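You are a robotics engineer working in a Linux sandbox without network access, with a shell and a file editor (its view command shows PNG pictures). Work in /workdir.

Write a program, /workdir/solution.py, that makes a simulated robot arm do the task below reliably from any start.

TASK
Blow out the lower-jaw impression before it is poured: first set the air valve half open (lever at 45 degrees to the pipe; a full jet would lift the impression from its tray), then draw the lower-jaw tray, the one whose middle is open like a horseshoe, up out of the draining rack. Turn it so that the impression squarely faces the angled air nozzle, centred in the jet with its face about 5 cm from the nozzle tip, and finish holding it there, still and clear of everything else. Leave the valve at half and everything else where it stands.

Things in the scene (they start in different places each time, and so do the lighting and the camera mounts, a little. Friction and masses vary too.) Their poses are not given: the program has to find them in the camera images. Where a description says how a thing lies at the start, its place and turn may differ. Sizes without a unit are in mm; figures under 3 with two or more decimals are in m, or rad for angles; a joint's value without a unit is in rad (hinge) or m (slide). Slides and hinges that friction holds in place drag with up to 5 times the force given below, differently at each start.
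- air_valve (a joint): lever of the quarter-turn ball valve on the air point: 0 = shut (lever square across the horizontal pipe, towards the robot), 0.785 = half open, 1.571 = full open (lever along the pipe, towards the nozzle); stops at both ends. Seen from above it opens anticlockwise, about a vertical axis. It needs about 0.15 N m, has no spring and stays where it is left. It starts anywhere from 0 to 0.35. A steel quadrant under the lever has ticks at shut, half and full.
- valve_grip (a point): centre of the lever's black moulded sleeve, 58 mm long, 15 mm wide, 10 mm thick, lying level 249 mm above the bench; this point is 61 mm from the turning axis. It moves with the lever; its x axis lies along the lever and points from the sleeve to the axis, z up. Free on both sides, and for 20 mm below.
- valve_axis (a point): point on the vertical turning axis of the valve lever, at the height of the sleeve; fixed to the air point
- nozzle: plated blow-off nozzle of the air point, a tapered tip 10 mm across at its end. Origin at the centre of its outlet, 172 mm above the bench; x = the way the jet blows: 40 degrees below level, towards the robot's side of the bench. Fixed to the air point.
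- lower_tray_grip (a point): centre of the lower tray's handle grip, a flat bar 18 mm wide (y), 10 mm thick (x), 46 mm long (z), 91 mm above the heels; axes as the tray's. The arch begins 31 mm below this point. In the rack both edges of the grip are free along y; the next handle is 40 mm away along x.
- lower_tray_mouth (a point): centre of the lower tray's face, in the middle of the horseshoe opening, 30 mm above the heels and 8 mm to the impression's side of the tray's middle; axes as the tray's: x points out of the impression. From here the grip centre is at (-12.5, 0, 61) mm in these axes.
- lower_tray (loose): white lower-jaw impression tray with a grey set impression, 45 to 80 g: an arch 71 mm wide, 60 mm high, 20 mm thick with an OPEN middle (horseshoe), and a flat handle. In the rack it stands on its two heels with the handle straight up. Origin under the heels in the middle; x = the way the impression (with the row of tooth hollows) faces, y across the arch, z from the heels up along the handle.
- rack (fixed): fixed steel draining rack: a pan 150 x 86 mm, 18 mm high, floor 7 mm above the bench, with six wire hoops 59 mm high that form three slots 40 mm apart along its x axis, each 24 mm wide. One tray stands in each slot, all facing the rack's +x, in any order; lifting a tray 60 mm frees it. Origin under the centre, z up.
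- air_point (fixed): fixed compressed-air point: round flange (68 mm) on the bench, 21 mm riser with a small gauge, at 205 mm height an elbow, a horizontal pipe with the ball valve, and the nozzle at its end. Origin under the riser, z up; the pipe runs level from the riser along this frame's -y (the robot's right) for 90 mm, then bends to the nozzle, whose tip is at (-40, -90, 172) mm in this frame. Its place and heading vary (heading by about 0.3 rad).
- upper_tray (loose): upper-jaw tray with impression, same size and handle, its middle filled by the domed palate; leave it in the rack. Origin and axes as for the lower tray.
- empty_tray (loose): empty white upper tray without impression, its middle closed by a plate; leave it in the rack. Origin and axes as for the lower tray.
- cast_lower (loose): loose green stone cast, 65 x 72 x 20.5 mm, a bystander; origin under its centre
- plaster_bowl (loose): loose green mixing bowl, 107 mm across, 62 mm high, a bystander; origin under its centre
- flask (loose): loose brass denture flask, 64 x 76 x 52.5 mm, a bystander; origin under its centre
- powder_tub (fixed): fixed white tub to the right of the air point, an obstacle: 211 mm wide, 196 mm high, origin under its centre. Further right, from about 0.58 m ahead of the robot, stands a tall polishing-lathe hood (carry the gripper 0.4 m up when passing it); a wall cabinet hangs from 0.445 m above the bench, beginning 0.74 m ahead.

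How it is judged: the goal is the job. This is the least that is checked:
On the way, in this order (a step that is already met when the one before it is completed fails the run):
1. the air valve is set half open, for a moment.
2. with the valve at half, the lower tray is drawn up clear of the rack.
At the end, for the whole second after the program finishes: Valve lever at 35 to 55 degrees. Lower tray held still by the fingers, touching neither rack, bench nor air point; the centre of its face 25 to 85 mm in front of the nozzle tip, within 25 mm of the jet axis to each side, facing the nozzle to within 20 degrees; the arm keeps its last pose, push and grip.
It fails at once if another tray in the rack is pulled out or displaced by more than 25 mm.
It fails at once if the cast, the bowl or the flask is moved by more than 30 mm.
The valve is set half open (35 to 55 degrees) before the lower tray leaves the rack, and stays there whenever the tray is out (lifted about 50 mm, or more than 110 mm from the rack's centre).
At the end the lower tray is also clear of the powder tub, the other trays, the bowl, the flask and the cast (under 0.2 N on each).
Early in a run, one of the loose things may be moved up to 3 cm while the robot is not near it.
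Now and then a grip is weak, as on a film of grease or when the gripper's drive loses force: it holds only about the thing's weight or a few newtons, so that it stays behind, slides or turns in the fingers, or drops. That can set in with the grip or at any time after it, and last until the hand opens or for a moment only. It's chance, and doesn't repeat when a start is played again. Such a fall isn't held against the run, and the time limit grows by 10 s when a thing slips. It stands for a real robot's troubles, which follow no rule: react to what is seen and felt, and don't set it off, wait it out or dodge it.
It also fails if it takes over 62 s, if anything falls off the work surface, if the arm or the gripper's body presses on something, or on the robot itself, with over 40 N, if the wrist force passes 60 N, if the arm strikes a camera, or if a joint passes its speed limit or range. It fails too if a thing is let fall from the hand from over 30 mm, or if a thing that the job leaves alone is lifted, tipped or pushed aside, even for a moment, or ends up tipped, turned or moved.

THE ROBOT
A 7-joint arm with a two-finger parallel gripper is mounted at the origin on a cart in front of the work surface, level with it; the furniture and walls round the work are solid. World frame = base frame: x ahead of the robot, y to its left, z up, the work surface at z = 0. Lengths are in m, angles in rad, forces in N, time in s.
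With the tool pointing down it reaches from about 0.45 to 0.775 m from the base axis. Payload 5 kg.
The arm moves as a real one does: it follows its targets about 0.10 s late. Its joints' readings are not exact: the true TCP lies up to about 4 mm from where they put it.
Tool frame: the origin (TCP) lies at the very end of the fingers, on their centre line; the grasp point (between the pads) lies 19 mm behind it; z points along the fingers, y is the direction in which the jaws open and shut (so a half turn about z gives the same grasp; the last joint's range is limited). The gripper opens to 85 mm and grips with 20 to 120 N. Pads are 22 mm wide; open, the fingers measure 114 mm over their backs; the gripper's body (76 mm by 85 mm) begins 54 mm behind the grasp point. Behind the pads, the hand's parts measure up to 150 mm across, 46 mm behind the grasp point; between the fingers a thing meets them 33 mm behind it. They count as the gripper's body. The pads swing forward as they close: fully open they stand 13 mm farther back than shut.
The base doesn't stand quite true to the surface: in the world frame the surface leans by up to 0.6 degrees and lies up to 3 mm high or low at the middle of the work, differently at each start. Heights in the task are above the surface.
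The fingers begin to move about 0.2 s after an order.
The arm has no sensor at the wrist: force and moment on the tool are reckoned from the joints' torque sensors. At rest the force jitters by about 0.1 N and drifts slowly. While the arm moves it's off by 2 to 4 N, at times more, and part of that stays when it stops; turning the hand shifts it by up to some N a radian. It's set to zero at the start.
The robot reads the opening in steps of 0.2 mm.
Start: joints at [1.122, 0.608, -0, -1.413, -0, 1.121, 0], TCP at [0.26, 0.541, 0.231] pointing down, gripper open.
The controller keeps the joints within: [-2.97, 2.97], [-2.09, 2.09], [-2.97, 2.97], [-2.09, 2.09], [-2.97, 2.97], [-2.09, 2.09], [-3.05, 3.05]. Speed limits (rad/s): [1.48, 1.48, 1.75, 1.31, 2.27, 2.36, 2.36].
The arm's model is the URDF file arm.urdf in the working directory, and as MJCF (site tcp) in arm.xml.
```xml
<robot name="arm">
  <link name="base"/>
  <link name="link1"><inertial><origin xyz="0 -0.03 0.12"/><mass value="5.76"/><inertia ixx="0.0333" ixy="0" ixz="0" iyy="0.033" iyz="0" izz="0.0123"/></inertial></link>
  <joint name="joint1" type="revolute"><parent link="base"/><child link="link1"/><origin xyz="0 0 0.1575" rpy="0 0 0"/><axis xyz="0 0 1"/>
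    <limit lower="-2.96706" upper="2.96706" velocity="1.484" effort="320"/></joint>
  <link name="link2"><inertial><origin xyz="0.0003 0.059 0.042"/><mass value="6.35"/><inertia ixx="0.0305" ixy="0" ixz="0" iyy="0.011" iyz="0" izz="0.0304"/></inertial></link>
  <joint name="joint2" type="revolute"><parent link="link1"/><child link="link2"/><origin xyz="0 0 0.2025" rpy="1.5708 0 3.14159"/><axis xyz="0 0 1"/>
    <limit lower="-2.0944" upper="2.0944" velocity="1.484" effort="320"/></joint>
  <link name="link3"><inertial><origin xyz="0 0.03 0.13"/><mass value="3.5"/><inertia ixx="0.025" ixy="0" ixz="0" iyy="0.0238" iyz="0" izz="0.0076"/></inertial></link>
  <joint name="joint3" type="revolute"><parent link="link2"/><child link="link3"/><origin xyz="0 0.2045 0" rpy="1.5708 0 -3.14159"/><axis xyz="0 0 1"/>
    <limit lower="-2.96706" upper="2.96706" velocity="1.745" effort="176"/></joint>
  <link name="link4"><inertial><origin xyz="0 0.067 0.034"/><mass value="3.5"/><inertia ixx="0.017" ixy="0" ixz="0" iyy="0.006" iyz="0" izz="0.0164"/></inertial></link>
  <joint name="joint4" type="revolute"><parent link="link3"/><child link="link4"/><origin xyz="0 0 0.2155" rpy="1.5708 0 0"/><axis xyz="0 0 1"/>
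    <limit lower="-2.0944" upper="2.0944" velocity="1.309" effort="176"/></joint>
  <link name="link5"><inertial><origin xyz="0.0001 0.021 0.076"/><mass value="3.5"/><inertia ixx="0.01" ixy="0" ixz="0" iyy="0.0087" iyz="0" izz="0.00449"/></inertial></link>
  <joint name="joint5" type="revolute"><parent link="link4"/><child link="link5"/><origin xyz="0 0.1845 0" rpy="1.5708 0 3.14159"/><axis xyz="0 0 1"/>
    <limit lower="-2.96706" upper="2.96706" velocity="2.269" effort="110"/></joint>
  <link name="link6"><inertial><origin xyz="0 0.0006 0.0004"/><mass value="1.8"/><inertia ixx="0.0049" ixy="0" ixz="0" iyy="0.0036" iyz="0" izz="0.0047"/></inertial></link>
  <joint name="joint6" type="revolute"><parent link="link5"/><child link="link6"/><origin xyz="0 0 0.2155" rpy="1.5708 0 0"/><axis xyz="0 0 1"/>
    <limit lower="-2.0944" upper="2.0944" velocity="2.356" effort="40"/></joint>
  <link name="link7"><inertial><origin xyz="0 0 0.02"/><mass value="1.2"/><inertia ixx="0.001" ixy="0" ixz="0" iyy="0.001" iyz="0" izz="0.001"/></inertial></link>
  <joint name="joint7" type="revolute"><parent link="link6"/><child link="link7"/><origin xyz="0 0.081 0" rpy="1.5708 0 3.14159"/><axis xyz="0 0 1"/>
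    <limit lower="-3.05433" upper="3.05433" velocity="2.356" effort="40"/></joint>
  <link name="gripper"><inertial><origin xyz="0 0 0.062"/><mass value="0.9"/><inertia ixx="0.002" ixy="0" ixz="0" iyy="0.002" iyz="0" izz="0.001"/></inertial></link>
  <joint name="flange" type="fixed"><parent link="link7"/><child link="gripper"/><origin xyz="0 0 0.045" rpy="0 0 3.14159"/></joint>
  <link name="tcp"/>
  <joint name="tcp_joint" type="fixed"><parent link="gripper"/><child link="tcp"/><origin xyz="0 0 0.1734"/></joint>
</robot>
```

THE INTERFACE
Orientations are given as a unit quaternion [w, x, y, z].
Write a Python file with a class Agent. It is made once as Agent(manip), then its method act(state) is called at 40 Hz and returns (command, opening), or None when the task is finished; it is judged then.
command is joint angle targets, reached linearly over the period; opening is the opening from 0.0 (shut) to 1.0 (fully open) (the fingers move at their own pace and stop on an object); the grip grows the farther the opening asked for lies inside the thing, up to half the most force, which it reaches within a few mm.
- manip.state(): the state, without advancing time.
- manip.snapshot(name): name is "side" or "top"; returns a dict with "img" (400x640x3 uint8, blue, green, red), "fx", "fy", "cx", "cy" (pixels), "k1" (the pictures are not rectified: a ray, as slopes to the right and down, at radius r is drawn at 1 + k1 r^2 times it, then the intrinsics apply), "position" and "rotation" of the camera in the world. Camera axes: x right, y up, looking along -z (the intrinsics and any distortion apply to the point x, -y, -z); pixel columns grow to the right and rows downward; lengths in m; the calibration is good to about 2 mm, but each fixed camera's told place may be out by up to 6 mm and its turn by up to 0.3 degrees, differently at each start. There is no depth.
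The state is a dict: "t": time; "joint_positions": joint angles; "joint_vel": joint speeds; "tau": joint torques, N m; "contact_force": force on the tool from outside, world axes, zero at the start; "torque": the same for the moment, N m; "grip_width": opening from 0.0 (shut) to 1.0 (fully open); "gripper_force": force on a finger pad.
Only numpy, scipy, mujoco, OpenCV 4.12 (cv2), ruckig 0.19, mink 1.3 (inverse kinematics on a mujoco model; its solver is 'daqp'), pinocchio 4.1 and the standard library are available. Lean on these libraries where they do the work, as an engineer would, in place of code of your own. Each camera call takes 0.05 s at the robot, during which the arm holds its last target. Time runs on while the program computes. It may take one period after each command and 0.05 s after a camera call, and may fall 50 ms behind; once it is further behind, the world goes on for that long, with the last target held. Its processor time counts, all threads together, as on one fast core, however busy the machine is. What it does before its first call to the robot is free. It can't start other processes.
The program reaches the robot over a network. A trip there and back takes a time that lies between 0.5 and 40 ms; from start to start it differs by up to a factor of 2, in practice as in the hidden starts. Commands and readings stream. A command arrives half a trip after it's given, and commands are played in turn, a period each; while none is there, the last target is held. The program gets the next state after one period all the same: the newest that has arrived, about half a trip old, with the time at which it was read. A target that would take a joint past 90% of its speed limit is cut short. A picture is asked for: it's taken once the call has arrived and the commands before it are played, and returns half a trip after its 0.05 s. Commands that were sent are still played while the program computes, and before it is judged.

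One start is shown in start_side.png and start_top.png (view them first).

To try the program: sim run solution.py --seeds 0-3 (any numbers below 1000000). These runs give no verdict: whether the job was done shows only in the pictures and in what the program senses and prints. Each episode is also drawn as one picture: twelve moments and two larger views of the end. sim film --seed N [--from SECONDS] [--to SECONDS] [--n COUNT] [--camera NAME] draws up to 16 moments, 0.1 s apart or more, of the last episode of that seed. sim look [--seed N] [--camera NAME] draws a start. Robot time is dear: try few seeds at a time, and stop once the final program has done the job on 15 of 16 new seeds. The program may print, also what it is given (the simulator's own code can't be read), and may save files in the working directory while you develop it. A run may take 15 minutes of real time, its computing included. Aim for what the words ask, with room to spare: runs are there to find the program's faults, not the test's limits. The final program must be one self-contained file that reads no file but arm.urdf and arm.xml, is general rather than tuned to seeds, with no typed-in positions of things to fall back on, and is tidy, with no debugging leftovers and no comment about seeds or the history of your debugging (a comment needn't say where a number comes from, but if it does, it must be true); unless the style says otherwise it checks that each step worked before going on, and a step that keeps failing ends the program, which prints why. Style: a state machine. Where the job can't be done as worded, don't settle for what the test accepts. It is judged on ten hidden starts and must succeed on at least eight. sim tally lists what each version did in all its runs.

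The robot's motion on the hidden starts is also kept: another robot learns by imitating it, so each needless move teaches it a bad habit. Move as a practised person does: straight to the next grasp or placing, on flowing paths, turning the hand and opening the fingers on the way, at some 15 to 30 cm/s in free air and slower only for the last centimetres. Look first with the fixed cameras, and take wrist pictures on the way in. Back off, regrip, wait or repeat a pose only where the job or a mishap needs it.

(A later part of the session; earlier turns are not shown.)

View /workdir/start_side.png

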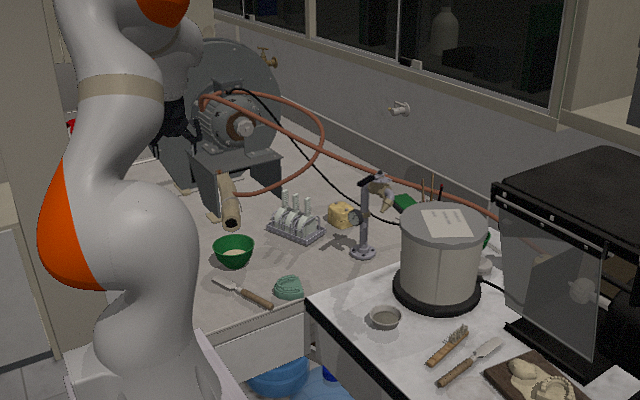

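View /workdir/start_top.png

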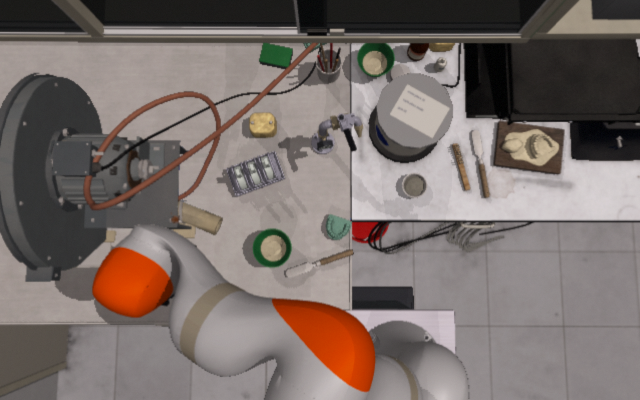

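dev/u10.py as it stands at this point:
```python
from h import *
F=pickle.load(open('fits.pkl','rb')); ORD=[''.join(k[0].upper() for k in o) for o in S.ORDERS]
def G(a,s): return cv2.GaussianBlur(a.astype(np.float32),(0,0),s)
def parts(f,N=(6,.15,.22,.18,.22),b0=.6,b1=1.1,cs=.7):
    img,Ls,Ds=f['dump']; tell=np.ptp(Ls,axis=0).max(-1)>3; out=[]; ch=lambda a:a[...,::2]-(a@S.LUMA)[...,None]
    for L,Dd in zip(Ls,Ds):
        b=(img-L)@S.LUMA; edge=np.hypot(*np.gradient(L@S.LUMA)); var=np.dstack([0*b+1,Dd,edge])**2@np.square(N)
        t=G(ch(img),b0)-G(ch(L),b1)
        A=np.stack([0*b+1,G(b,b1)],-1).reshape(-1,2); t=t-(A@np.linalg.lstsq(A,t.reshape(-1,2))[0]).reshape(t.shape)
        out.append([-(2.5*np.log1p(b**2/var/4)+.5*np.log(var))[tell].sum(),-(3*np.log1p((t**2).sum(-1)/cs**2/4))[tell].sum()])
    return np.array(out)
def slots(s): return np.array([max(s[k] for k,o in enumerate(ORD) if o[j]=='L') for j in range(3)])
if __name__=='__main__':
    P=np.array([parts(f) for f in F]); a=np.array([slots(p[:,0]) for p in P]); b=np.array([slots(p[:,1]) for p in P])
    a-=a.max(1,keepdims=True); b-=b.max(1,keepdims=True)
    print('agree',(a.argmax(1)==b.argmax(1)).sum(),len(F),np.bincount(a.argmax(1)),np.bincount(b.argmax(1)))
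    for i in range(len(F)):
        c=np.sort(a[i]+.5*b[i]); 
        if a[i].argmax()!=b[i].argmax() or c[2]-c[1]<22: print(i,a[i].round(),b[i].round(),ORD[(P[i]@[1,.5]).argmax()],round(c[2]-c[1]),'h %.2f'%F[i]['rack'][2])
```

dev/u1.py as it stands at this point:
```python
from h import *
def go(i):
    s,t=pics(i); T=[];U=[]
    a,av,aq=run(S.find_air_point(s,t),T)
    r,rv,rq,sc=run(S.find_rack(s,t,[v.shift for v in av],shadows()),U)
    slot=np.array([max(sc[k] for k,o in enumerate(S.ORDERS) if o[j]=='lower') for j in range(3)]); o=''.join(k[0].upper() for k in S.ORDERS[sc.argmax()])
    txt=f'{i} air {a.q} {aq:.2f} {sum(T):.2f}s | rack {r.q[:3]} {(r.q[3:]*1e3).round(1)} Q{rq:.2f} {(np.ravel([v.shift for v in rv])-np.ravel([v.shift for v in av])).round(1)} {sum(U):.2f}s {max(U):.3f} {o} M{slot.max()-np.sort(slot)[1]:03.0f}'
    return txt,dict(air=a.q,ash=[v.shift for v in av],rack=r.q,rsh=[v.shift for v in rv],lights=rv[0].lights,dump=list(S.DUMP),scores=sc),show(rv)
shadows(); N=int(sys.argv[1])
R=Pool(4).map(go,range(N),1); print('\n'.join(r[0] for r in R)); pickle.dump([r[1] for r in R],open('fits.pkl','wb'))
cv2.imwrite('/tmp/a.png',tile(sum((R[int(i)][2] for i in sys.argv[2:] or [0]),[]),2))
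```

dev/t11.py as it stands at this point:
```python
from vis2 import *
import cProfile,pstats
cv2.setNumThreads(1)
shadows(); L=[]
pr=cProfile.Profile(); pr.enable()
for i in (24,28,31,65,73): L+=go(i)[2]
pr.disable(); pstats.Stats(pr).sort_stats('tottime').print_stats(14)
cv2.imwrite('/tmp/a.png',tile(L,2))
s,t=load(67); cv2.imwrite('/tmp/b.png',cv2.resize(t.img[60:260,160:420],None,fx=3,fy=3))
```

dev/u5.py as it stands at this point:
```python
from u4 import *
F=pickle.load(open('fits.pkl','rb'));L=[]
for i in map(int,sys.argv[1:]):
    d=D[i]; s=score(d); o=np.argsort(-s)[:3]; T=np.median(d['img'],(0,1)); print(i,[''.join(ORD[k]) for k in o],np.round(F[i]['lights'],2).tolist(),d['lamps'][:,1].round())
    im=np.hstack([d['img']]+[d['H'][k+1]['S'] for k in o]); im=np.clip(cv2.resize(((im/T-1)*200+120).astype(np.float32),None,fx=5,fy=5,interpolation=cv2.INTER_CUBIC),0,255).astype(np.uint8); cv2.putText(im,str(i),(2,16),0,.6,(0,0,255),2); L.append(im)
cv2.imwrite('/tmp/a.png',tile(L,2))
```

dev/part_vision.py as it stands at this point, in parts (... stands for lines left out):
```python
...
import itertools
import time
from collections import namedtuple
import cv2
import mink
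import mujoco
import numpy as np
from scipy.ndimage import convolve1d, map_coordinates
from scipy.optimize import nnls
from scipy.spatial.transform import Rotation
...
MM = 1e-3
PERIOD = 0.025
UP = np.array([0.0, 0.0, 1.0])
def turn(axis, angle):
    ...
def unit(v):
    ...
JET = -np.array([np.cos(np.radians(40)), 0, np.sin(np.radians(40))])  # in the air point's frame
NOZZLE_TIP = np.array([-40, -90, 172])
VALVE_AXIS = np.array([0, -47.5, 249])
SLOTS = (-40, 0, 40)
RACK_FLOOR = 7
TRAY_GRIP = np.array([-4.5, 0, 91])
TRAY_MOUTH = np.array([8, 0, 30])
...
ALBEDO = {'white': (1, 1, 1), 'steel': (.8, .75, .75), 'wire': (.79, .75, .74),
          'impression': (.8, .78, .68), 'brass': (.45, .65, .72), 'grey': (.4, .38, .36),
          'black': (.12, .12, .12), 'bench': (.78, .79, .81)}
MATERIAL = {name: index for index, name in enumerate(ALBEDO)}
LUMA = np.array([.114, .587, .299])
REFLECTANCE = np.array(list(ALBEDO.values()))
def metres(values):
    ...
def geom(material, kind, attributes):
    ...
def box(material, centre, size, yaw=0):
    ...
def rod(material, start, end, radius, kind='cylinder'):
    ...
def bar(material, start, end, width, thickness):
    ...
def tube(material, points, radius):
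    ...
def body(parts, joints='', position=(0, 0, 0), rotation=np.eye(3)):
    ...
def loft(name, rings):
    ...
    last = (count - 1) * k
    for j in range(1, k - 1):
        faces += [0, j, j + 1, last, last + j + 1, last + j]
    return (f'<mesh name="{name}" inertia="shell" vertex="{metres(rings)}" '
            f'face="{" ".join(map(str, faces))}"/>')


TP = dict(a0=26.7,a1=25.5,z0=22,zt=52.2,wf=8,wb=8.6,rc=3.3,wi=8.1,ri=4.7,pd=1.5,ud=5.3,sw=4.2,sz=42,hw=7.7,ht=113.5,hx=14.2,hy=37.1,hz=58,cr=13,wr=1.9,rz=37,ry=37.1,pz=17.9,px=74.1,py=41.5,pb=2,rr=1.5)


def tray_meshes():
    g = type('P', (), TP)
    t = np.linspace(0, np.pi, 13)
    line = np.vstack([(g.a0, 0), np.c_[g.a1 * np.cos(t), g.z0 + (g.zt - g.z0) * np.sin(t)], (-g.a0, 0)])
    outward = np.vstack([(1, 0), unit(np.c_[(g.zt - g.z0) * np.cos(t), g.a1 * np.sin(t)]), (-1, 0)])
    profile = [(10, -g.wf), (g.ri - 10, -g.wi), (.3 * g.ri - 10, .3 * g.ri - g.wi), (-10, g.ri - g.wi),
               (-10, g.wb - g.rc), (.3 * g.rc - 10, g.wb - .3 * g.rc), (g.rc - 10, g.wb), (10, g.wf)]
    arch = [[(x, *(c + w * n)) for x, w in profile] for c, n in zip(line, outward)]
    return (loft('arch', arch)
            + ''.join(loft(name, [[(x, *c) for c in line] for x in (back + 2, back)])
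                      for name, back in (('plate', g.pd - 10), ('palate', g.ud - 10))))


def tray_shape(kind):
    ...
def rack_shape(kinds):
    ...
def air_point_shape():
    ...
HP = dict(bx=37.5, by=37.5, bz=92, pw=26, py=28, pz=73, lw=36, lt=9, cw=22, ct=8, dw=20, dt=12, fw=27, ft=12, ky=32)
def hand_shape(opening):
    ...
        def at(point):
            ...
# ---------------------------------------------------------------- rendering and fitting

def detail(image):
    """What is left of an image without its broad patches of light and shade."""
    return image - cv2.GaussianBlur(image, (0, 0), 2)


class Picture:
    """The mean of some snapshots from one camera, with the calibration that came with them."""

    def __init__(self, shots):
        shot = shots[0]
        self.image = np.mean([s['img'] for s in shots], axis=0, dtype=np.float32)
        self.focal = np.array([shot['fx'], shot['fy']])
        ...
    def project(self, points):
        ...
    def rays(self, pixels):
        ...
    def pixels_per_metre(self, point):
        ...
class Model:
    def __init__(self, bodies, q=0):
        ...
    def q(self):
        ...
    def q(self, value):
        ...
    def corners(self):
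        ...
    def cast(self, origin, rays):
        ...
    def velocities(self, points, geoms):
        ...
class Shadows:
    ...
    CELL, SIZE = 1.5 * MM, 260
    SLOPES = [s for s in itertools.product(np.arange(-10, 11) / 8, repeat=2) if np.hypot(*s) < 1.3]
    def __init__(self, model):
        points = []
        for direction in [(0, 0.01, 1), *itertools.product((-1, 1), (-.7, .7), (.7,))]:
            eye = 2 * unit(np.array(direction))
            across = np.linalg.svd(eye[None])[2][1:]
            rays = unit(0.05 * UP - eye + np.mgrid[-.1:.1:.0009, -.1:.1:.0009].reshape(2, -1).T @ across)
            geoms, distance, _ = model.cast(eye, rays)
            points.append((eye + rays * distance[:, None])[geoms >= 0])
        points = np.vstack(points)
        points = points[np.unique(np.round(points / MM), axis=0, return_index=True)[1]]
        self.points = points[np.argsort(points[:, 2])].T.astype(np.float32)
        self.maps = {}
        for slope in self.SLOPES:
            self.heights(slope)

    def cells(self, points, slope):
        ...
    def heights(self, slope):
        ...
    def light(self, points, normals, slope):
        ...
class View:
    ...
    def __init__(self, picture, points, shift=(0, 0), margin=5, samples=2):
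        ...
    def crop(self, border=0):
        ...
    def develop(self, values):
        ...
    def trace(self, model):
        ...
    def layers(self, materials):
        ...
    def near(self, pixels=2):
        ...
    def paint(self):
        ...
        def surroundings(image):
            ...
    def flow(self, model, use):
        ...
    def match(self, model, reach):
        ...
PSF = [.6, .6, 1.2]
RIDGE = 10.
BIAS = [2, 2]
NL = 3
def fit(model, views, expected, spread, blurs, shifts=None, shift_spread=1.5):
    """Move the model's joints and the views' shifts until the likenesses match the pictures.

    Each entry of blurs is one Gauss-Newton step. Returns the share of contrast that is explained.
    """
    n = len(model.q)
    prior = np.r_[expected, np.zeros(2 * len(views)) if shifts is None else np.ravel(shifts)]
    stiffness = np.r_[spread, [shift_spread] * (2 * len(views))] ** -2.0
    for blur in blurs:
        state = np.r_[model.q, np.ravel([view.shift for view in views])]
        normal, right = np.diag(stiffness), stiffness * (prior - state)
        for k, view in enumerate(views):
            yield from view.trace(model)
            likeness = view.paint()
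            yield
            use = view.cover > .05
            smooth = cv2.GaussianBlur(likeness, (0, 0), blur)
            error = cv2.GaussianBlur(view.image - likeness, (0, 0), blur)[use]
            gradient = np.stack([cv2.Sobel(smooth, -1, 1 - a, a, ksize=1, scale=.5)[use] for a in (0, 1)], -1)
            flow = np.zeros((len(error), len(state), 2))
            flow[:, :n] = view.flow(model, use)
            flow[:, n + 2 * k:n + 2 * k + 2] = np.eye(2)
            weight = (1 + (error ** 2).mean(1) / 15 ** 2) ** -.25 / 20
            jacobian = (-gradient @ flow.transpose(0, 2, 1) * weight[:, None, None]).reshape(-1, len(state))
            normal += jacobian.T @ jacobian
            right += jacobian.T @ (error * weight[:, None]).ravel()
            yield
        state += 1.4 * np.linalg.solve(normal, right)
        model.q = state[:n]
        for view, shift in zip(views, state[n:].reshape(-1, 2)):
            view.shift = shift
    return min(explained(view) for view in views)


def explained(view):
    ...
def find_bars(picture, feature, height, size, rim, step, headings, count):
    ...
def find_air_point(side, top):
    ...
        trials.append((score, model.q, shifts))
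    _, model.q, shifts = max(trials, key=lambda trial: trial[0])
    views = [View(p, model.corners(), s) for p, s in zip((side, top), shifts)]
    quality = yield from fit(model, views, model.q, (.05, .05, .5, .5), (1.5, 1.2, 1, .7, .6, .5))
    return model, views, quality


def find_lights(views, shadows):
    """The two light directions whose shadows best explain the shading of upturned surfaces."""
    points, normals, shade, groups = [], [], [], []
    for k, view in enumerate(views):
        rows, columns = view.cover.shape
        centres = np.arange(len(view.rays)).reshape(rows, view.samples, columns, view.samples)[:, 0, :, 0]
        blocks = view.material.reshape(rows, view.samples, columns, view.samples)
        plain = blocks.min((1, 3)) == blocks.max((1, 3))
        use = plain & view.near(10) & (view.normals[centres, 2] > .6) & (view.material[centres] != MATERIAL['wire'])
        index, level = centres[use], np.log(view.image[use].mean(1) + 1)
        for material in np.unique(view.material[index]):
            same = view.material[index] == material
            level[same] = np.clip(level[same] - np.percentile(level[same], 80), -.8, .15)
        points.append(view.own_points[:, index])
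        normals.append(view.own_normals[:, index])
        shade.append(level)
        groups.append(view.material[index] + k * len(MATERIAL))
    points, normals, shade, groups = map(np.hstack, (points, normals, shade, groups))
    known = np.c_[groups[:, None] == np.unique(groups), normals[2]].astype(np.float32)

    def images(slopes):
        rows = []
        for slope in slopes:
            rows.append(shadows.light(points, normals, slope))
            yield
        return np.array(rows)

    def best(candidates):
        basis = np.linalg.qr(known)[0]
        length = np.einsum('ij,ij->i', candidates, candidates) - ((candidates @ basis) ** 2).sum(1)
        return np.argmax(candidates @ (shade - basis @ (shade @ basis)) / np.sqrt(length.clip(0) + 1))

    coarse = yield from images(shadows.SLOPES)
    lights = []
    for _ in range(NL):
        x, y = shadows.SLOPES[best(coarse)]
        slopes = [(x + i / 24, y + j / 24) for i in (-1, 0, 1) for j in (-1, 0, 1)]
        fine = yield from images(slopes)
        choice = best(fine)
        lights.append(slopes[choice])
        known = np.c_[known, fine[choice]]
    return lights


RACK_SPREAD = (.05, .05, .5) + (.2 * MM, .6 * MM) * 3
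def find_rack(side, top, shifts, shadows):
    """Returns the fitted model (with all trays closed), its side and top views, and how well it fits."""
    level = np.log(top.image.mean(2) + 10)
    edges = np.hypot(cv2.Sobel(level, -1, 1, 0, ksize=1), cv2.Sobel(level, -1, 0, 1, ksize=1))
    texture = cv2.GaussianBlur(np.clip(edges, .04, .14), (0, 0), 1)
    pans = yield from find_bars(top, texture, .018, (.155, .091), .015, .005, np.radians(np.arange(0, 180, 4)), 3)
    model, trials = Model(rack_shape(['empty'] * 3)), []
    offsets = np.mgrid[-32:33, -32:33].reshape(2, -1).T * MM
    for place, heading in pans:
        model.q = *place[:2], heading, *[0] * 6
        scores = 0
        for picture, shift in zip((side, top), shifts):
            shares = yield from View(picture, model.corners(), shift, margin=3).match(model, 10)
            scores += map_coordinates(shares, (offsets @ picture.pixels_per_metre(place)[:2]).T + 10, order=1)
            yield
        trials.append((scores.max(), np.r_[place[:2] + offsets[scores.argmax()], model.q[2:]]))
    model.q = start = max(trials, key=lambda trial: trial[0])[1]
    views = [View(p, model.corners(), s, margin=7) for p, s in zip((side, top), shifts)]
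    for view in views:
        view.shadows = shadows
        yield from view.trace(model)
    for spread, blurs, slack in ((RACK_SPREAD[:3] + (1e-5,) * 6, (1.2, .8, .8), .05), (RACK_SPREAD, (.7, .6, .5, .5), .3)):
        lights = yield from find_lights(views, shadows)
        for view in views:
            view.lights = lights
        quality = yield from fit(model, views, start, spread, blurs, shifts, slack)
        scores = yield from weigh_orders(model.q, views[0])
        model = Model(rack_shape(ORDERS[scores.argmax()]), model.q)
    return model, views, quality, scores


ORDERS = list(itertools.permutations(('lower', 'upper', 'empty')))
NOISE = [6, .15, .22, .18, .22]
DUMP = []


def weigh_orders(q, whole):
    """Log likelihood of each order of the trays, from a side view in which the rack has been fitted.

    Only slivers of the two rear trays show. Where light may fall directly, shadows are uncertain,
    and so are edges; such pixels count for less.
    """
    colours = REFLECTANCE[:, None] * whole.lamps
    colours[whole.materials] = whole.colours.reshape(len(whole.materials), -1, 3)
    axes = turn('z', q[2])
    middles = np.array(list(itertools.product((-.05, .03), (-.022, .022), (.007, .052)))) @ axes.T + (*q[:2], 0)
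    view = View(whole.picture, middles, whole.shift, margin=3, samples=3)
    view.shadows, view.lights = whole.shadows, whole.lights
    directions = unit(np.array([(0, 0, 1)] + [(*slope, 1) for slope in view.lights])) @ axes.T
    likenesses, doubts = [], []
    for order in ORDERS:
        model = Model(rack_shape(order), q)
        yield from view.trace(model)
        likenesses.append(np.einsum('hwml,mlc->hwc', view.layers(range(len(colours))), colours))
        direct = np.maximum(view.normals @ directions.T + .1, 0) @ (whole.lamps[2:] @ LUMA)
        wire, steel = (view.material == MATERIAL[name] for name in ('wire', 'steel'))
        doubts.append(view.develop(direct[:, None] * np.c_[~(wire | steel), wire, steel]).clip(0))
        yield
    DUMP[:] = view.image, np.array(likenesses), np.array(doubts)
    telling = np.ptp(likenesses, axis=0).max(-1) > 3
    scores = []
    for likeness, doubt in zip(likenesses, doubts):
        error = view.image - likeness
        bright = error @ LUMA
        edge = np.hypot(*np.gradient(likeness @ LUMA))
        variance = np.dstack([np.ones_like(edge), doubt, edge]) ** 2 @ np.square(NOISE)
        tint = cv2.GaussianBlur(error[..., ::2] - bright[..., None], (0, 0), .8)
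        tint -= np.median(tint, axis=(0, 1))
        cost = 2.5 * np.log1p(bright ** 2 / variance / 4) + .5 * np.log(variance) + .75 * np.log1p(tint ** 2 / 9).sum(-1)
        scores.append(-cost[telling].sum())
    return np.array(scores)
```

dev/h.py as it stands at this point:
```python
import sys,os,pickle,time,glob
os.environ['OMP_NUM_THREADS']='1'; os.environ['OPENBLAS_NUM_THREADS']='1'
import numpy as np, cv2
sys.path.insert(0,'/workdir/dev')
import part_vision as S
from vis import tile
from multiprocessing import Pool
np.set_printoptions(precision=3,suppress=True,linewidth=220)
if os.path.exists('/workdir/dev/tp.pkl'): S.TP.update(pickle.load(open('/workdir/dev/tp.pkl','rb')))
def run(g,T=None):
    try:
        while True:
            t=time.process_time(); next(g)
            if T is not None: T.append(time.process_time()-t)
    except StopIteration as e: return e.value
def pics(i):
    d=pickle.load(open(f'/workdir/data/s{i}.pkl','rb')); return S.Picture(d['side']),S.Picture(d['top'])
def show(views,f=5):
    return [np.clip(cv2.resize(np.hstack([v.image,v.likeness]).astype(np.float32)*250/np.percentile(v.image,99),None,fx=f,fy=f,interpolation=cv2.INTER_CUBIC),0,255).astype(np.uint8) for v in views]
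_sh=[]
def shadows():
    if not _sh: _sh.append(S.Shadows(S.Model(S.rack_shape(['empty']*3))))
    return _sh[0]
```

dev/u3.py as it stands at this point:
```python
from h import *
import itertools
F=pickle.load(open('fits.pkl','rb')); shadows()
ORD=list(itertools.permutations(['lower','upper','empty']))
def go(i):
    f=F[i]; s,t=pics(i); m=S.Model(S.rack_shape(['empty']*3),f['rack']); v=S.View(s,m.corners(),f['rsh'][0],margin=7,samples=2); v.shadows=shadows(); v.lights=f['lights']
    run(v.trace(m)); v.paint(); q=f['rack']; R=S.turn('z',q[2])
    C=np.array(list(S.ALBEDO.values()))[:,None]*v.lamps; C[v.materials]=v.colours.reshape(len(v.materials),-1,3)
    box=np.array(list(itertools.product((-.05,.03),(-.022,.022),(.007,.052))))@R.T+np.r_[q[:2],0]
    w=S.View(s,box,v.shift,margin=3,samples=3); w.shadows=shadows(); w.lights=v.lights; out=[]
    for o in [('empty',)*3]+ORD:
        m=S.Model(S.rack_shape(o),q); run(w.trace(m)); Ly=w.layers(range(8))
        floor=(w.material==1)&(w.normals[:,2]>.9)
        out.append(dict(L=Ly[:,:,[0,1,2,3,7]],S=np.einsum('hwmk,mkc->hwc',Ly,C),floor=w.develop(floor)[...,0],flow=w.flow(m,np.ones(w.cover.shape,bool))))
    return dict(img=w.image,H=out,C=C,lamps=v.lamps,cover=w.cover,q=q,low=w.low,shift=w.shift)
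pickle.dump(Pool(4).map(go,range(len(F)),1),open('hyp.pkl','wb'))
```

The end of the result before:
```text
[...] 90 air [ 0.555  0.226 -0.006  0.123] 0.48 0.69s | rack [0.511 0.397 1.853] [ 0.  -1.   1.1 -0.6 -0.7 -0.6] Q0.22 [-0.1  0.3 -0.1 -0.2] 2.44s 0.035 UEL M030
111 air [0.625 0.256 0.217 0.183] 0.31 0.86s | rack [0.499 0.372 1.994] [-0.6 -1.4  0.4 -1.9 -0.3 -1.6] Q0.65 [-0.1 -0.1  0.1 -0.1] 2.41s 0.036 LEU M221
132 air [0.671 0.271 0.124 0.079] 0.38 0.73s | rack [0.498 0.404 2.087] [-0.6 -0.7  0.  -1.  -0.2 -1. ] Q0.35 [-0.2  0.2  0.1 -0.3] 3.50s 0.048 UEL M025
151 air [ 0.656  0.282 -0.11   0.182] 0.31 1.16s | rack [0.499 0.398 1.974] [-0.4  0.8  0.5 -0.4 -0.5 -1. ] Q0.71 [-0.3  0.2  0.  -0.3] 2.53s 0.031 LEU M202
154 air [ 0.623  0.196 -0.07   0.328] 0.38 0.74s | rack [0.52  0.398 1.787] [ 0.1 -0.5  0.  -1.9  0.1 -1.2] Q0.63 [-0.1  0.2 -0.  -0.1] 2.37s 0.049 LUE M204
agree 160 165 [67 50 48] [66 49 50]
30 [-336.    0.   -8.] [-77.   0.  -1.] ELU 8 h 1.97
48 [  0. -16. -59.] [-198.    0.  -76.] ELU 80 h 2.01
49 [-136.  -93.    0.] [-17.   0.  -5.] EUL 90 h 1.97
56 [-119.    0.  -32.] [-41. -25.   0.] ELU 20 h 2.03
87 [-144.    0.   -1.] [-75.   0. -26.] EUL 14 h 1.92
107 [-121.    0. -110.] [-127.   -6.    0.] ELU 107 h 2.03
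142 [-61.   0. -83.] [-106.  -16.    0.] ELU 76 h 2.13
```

```bash
cd /workdir/dev; cat > u11.py <<'E'
from u10 import *
shadows(); L=[]
for i in (30,56,87,107,142,49):
    img,Ls,_=F[i]['dump']; o=np.argsort(-parts(F[i])@[1,.5])[:2]; T=np.median(img,(0,1)); im=np.hstack([img,*Ls[o]])
    im=np.clip(cv2.resize(((im/T-1)*200+120).astype(np.float32),None,fx=6,fy=6,interpolation=cv2.INTER_CUBIC),0,255).astype(np.uint8); cv2.putText(im,f'{i} {ORD[o[0]]} {ORD[o[1]]}',(2,16),0,.6,(0,0,255),2); L.append(im)
cv2.imwrite('/tmp/b.png',tile(L,2)); L=[]
for i in (31,90,132):
    s,t=pics(i); L+=show(run(S.find_rack(s,t,F[i]['ash'],shadows()))[1],4)
for i in (111,151): L+=show(run(S.find_air_point(*pics(i)))[1],3)
cv2.imwrite('/tmp/a.png',tile(L,2))
E
python u11.py
```

View /tmp/a.png

View /tmp/b.png

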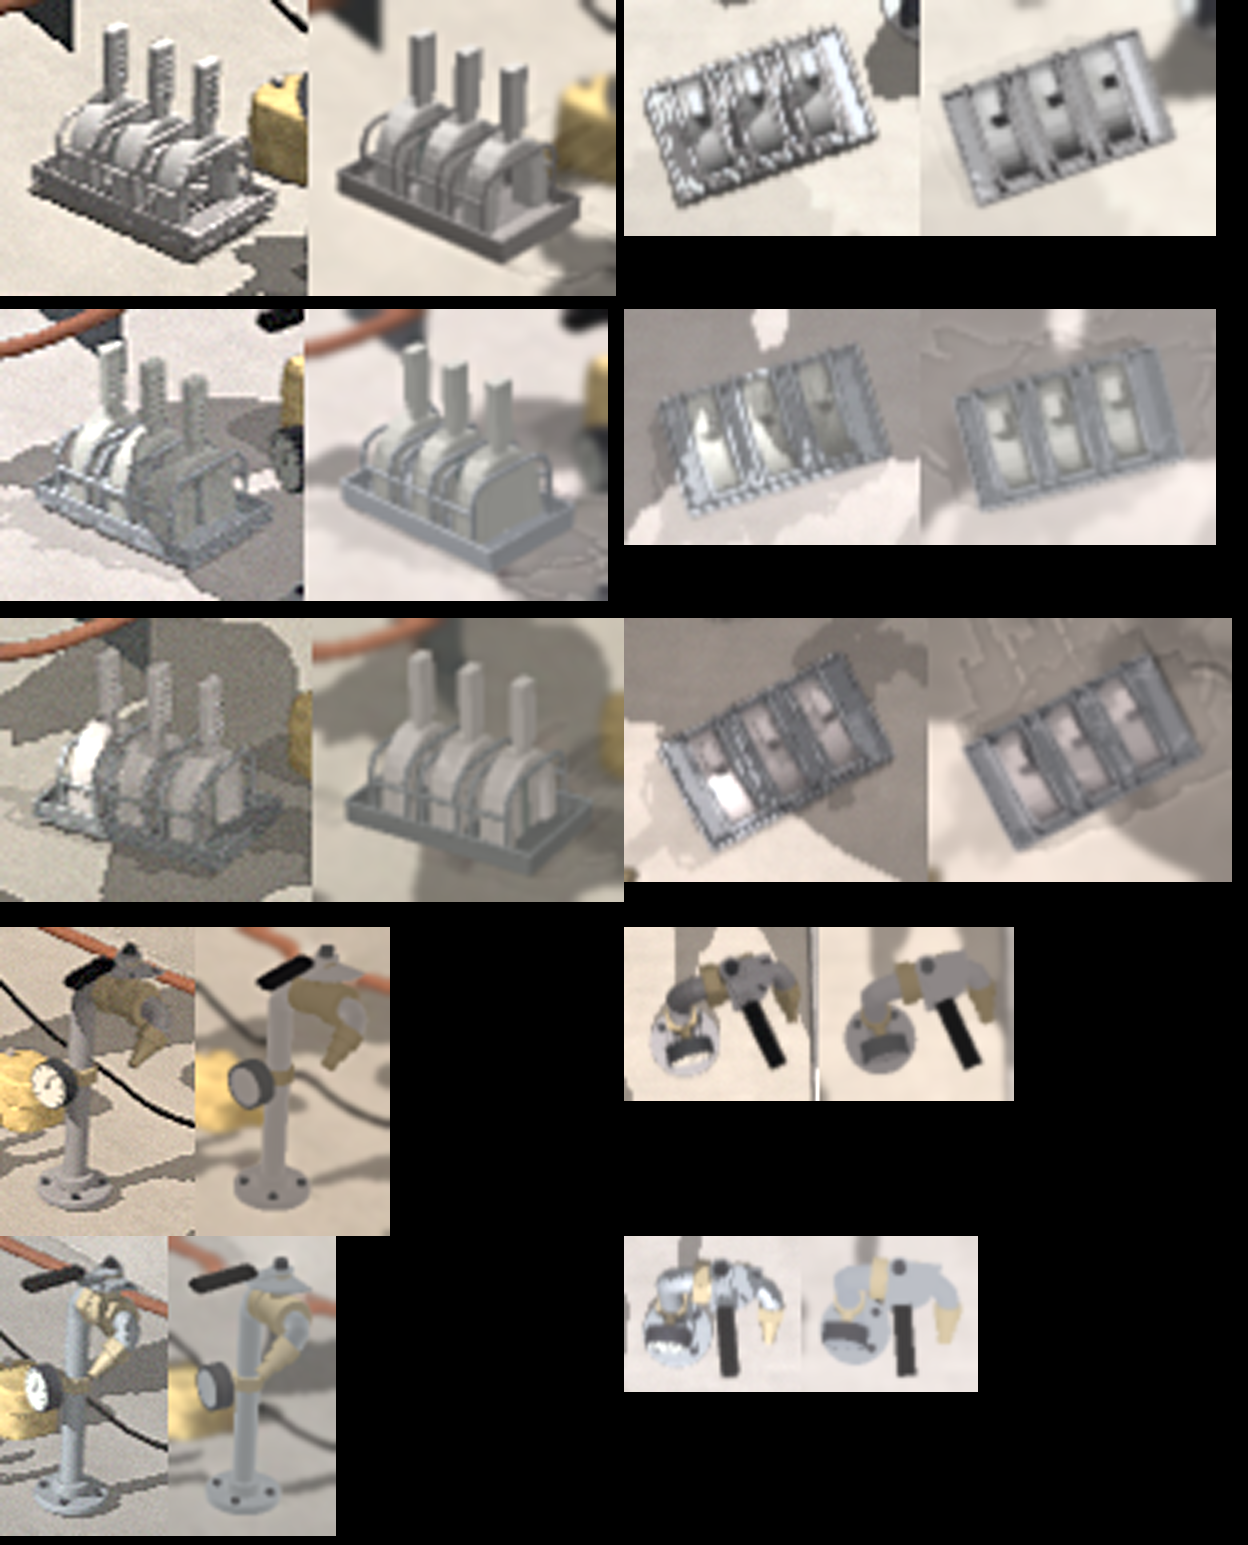

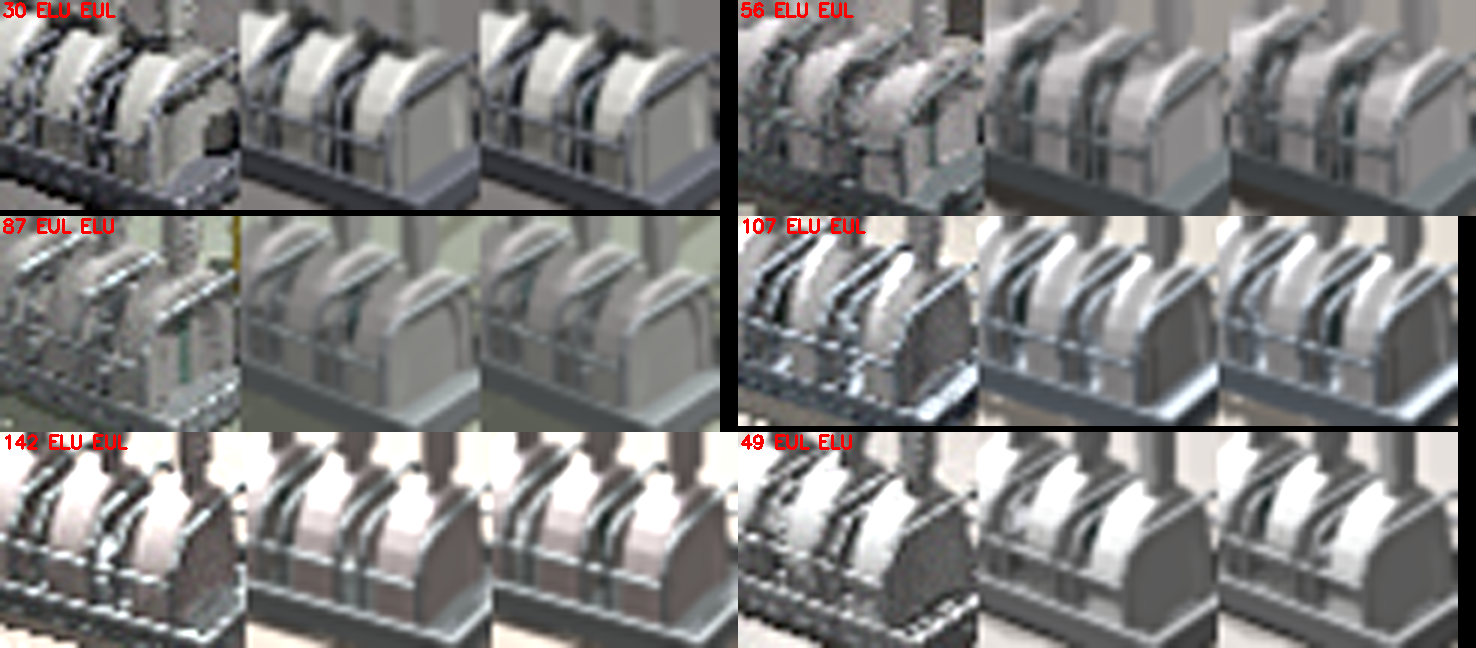

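```bash
cd /workdir/dev; python - <<'E'
s=open('part_vision.py').read()
s=s.replace("""        self.maps = {}
        for slope in self.SLOPES:
            self.heights(slope)
""","""        self.maps = {}
""")
a=s.index("    model, trials = Model(rack_shape(['empty'] * 3)), []"); b=s.index("ORDERS = list(")
s=s[:a]+'''    model, starts = Model(rack_shape(CLOSED)), []
    offsets = np.mgrid[-32:33, -32:33].reshape(2, -1).T * MM
    for place, heading in pans:
        model.q = *place[:2], heading, *[0] * 6
        scores = 0
        for picture, shift in zip((side, top), shifts):
            shares = yield from View(picture, model.corners(), shift, margin=3).match(model, 10)
            scores += map_coordinates(shares, (offsets @ picture.pixels_per_metre(place)[:2]).T + 10, order=1)
            yield
        for _ in range(2):
            offset = offsets[scores.argmax()]
            starts.append((scores.max(), np.r_[place[:2] + offset, model.q[2:]]))
            scores[np.linalg.norm(offsets - offset, axis=1) < 5 * MM] = 0

    fits = []
    for _, start in sorted(starts, key=lambda entry: -entry[0])[:2]:
        model.q = start
        views = [View(p, model.corners(), s, margin=7) for p, s in zip((side, top), shifts)]
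        yield from find_lights(model, views, shadows[CLOSED])
        quality = yield from fit(model, views, start, RACK_SPREAD[:3] + (1e-5,) * 6, (1.2, .8, .8), shifts, .05)
        fits.append((quality, model.q, views))
        if quality > .3:
            break
    _, model.q, views = max(fits, key=lambda entry: entry[0])
    yield from find_lights(model, views, shadows[CLOSED])
    views[0].paint()
    scores = yield from weigh_orders(model.q, views[0], shadows)
    model = Model(rack_shape(ORDERS[scores.argmax()]), model.q)
    for view in views:
        view.shadows = shadows[ORDERS[scores.argmax()]]
    quality = yield from fit(model, views, model.q, RACK_SPREAD, (.7, .6, .5, .5), shifts, .3)
    scores = yield from weigh_orders(model.q, views[0], shadows)
    return model, views, quality, scores


CLOSED = ('empty',) * 3
'''+s[b:]
s=s.replace("def find_lights(views, shadows):","def find_lights(model, views, shadows):").replace("    for k, view in enumerate(views):\n        rows, columns","    for k, view in enumerate(views):\n        view.shadows = shadows\n        yield from view.trace(model)\n        rows, columns")
s=s.replace("        known = np.c_[known, fine[choice]]\n    return lights","        known = np.c_[known, fine[choice]]\n    for view in views:\n        view.lights = lights")
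s=s.replace("def weigh_orders(q, whole):","def weigh_orders(q, whole, shadows):").replace("view.shadows, view.lights = whole.shadows, whole.lights","view.lights = whole.lights").replace("        model = Model(rack_shape(order), q)\n","        model, view.shadows = Model(rack_shape(order), q), shadows[order]\n")
a=s.index("        tint = cv2.Gauss"); b=s.index("        scores.append(-cost")
s=s[:a]+'''        # The camera's colour is coarser than its brightness, and part of a colour error only follows the latter.
        off = (tint(view.image, .6) - tint(likeness, 1.1)).reshape(-1, 2)
        follows = np.c_[np.ones(len(off)), cv2.GaussianBlur(bright, (0, 0), 1.1).ravel()]
        off = np.linalg.norm(off - follows @ np.linalg.lstsq(follows, off)[0], axis=1).reshape(bright.shape)
        cost = 2.5 * np.log1p(bright ** 2 / variance / 4) + .5 * np.log(variance) + 1.5 * np.log1p(off ** 2 / 2)
'''+s[b:]
s=s.replace("class Picture:",'''def tint(image, blur):
    """Blue and red, less the brightness."""
    return cv2.GaussianBlur(image[..., ::2] - (image @ LUMA)[..., None], (0, 0), blur)


class Picture:''')
open('part_vision.py','w').write(s)
s=open('h.py').read()
s=s.replace("_sh.append(S.Shadows(S.Model(S.rack_shape(['empty']*3))))","_sh.append({o:S.Shadows(S.Model(S.rack_shape(o))) for o in S.ORDERS+[S.CLOSED]}); [_sh[0][S.CLOSED].heights(x) for x in S.Shadows.SLOPES]")
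open('h.py','w').write(s)
E
cp /tmp/o.txt /tmp/o_old.txt; time python u1.py 165 > /tmp/o.txt; grep -E 'Q0\.([0-3][0-9])|M0[0-3]' /tmp/o.txt; python u10.py; paste <(awk '{print $1,$(NF-1)}' /tmp/o_old.txt) <(awk '{print $(NF-1)}' /tmp/o.txt) | awk '$2!=$3' | tr '\n' ';'; awk '{print $(NF-1)}' /tmp/o.txt | sort | uniq -c
```

```text
30 air [ 0.648  0.264 -0.08   0.21 ] 0.46 0.67s | rack [0.501 0.385 1.967] [ 0.4 -1.2  0.3  0.9 -0.1 -0.7] Q0.54 [-0.1  0.3 -0.  -0.2] 2.40s 0.034 ELU M014
56 air [0.629 0.229 0.007 0.184] 0.50 0.68s | rack [0.528 0.366 2.031] [ 0.3 -1.3 -0.2 -0.8 -0.  -0.4] Q0.58 [-0.   0.2 -0.1 -0.1] 2.37s 0.031 UEL M012
71 air [0.587 0.264 0.018 0.056] 0.47 0.68s | rack [0.502 0.389 1.982] [-0.4  1.  -0.4 -1.1 -0.1 -0.8] Q0.59 [ 0.   0.3 -0.1 -0. ] 2.59s 0.044 UEL M025
90 air [ 0.555  0.226 -0.006  0.123] 0.48 0.69s | rack [0.511 0.397 1.854] [ 0.  -0.9  1.  -0.5 -0.7 -0.5] Q0.22 [-0.1  0.3 -0.1 -0.2] 3.12s 0.038 UEL M096
106 air [ 0.609  0.242 -0.129  0.077] 0.47 0.89s | rack [0.538 0.365 1.904] [ 0.7 -2.3  0.5 -2.5 -0.6 -1.2] Q0.62 [ 0.2  0.1 -0.1  0.1] 2.74s 0.032 UEL M039
132 air [0.671 0.271 0.124 0.079] 0.38 0.76s | rack [0.498 0.404 2.087] [-0.6 -0.6  0.  -0.9 -0.1 -1.1] Q0.35 [-0.2  0.1  0.1 -0.3] 2.48s 0.046 UEL M051
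159 air [0.584 0.232 0.26  0.263] 0.42 0.77s | rack [0.531 0.391 1.825] [-0.5 -0.4  0.5  0.1 -0.4 -0.5] Q0.59 [-0.2  0.1  0.1 -0.2] 2.52s 0.042 EUL M016
agree 157 165 [67 51 47] [67 49 49]
30 [-224.    0.  -15.] [-233.   -1.    0.] ELU 14 h 1.97
48 [  0. -14. -23.] [-190.    0.  -63.] ELU 40 h 2.01
49 [-133.  -92.    0.] [-17.   0.  -6.] EUL 89 h 1.97
56 [-103.    0.   -3.] [-69. -32.   0.] UEL 12 h 2.03
71 [-59. -11.   0.] [-15.   0. -17.] UEL 3 h 1.98
74 [-3.  0. -0.] [   0.  -88. -125.] LUE 41 h 2.00
107 [-120.    0. -109.] [-123.   -4.    0.] ELU 107 h 2.03
142 [-60.   0. -86.] [-83. -14.   0.] ELU 78 h 2.13
159 [-88. -16.   0.] [-48.  -4.   0.] EUL 18 h 1.82
7 LUE	LEU;21 LEU	LUE;28 LEU	LUE;51 LUE	LEU;56 ELU	UEL;74 EUL	LUE;86 ELU	ULE;87 EUL	ULE;89 LUE	LEU;101 LUE	LEU;106 EUL	UEL;129 ELU	ULE;130 LUE	LEU;150 LUE	LEU;159 UEL	EUL;164 LUE	LEU;     29 ELU
     20 EUL
     35 LEU
     32 LUE
     28 UEL
     21 ULE

real	2m23.506s
user	9m0.567s
sys	0m9.186s
```

```bash
cd /workdir/dev; cat > u11.py <<'E'
from u10 import *
L=[]
for i in (74,71,159,48,56,30):
    img,Ls,_=F[i]['dump']; o=np.argsort(-parts(F[i])@[1,.5])[:4]; T=np.median(img,(0,1)); im=np.hstack([img,*Ls[o]]); print(i,np.round(F[i]['lights'],2).tolist())
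    im=np.clip(cv2.resize(((im/T-1)*200+120).astype(np.float32),None,fx=7,fy=7,interpolation=cv2.INTER_CUBIC),0,255).astype(np.uint8); cv2.putText(im,f'{i} {[ORD[k] for k in o]}',(2,16),0,.6,(0,0,255),2); L.append(im)
cv2.imwrite('/tmp/b.png',tile(L,1))
E
python u11.py
```

View /tmp/b.png

```text
74 [[-0.42, 0.5], [1.08, 0.54], [-0.46, 0.46]]
71 [[-0.12, -0.04], [-0.04, -0.25], [-0.54, -0.21]]
159 [[-0.12, 0.0], [-0.42, 0.38], [0.04, -0.08]]
48 [[-0.21, -0.38], [1.12, -0.25], [-0.42, -0.42]]
56 [[1.12, -0.5], [-0.5, -0.33], [-0.38, 0.29]]
30 [[-0.58, 0.17], [0.5, 0.71], [-0.67, 0.08]]
```

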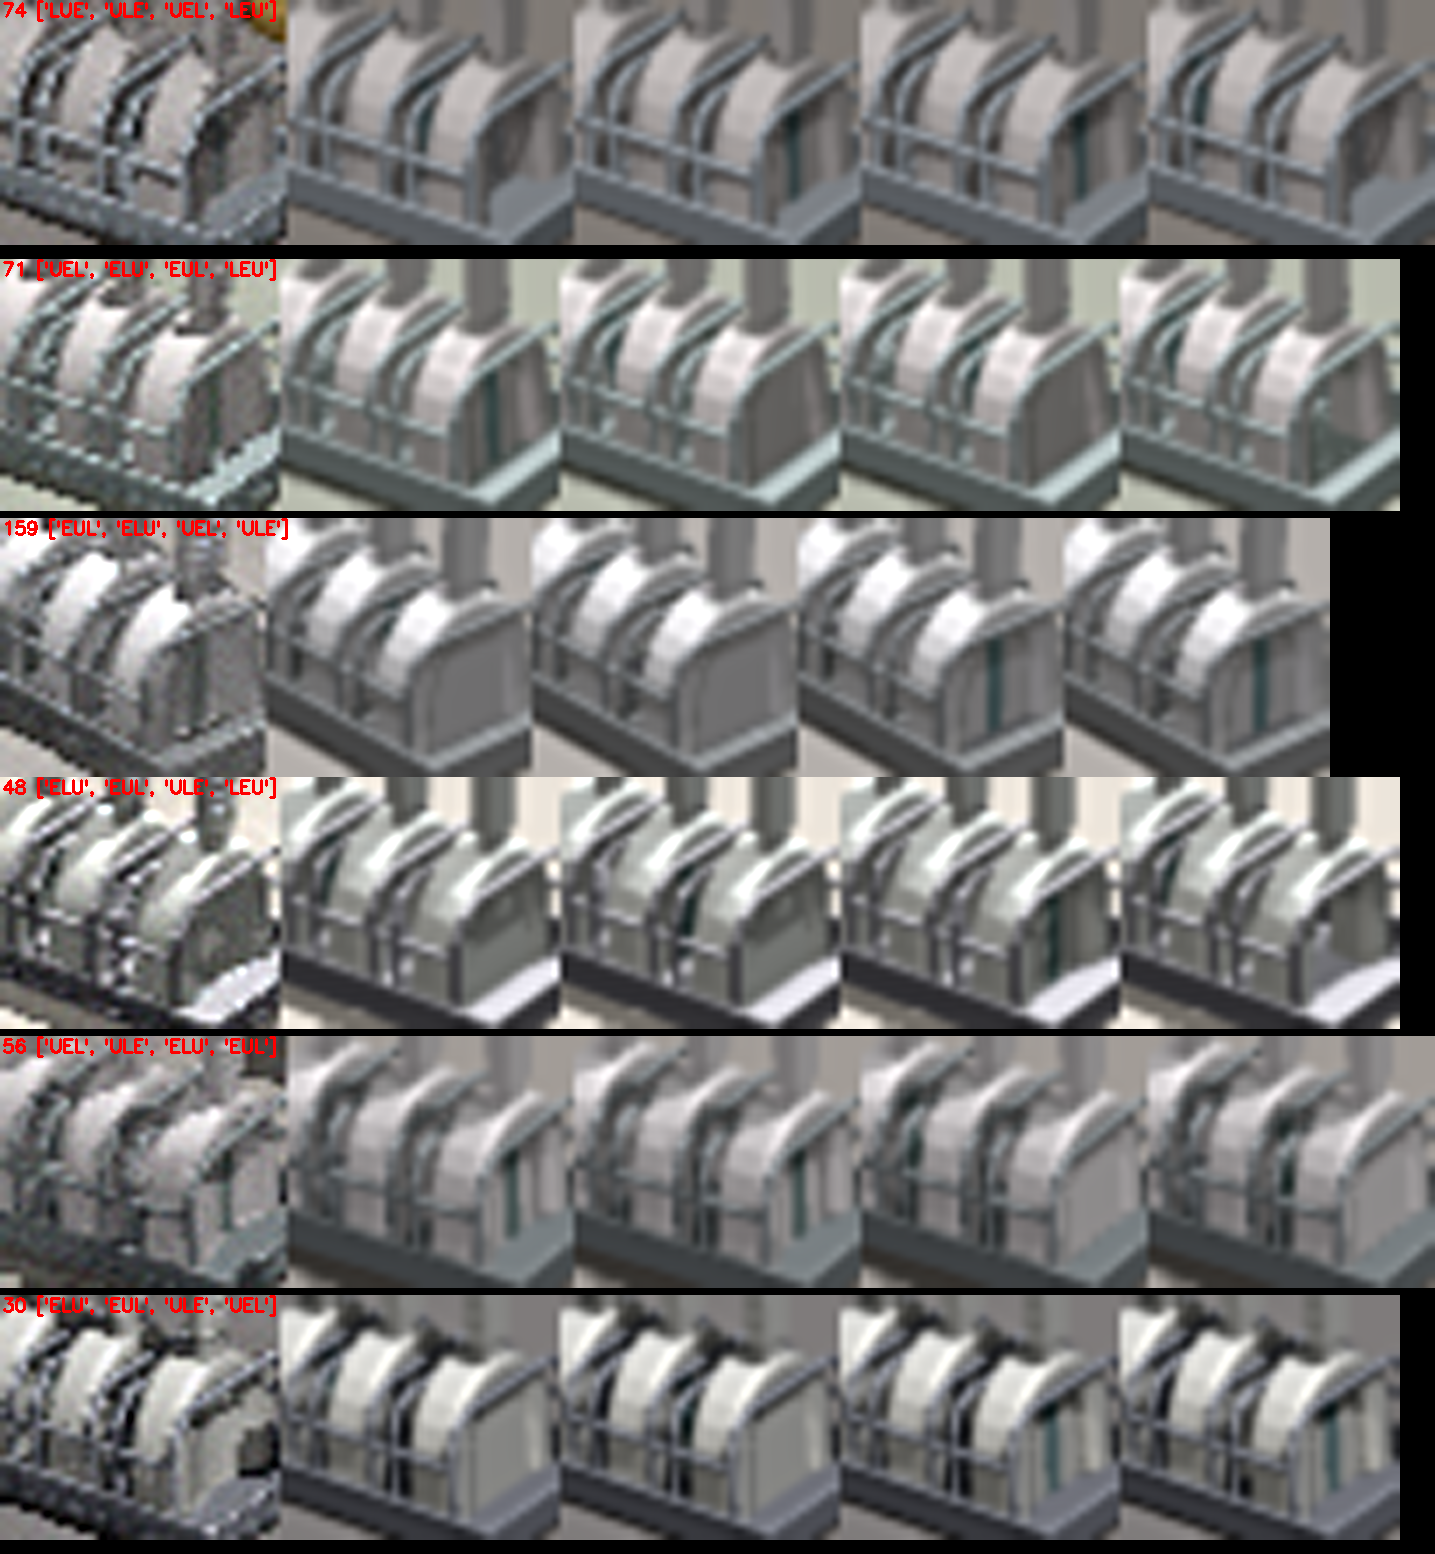

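```bash
cd /workdir/dev; python - <<'E'
s=open('part_vision.py').read()
s=s.replace("""            + ''.join(loft(name, [[(x, *c) for c in line] for x in (back + 2, back)])
                      for name, back in (('plate', g.pd - 10), ('palate', g.ud - 10))))""","""            + loft('plate', [[(x, *c) for c in line] for x in (-6, g.pd - 10)])
            + loft('palate', [[(0, y, 0), (0, y, z), (x - 10, y, z), (x - 10, y, 0)] for x, y, z in
                              ((g.ue, -21, 36), (g.um, -12, 46), (g.ud, -g.sw, 48), (g.ud, g.sw, 48), (g.um, 12, 46), (g.ue, 21, 36))]))""")
s=s.replace("TP = dict(","TP = dict(ue=2,um=4,")
open('part_vision.py','w').write(s)
E
cat > u12.py <<'E'
from h import *
from scipy.optimize import minimize
F=pickle.load(open('fits.pkl','rb')); ids=[i for i,f in enumerate(F) if S.ORDERS[f['scores'].argmax()][0]=='upper' and i not in(90,132)]
def prep(a):
    i,TP,sh=a; S.TP.update(TP); f=F[i]; s,t=pics(i); o=S.ORDERS[f['scores'].argmax()]; m=S.Model(S.rack_shape(o),f['rack'])
    v=S.View(s,m.corners(),f['rsh'][0],margin=7,samples=3); v.shadows=SH[sh][o]; v.lights=f['lights']; run(v.trace(m)); v.paint()
    C=v.colours.reshape(len(v.materials),-1,3).copy(); k=list(v.materials).index(3); C[k]=0; Ly=v.layers(v.materials)
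    base=np.einsum('hwmk,mkc->hwc',Ly,C); imp=Ly[:,:,k]@C[0]
    mid=np.isin(v.geoms,[g for g in range(m.m.ngeom) if m.m.geom_bodyid[g]==2 and (m.m.geom_dataid[g]==2 or m.m.geom_user[g,0]==3)]); use=v.develop(mid)[...,0]>.1
    return v.image,base,imp,use
def cost(R,al):
    c=0
    for img,base,imp,use in R:
        L=base+imp*al; b=(img-L)@S.LUMA; t=S.tint(img,.6)-S.tint(L.astype(np.float32),1.1); t-=np.median(t[use],0)
        c+=(2.5*np.log1p(b**2/100)+1.5*np.log1p((t**2).sum(-1)/2))[use].mean()
    return c/len(R)
T0=dict(S.TP); SH={}
for n,var in enumerate([dict(),dict(ue=5.3,um=5.3),dict(ue=.5,um=3),dict(ue=2,um=2.5,ud=3.5),dict(ue=3,um=6,ud=6),dict(sw=3),dict(sz=36),dict(sz=47)]):
    TP={**T0,**var}; S.TP.update(TP); SH[n]={o:S.Shadows(S.Model(S.rack_shape(o))) for o in S.ORDERS if o[0]=='upper'}
    with Pool(4) as p: R=p.map(prep,[(i,TP,n) for i in ids])
    r=minimize(lambda al:cost(R,al),[.85,.85,.78],method='Nelder-Mead',options=dict(xatol=.005,fatol=1e-3)); print(var,r.x,round(r.fun,3),round(cost(R,np.array([.8,.78,.68])),3),flush=True)
E
time python u12.py
```

```text
{} [0.805 0.797 0.738] 1.774 2.025
{'ue': 5.3, 'um': 5.3} [0.801 0.789 0.728] 1.955 2.145
{'ue': 0.5, 'um': 3} [0.807 0.799 0.744] 1.926 2.2
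{'ue': 2, 'um': 2.5, 'ud': 3.5} [0.82  0.811 0.757] 1.959 2.256
{'ue': 3, 'um': 6, 'ud': 6} [0.81  0.801 0.741] 1.868 2.1
{'sw': 3} [0.771 0.758 0.681] 1.793 1.843
{'sz': 36} [0.804 0.794 0.737] 1.866 2.086
{'sz': 47} [0.802 0.794 0.738] 1.774 2.026

real	1m6.825s
user	1m59.426s
sys	0m3.415s
```

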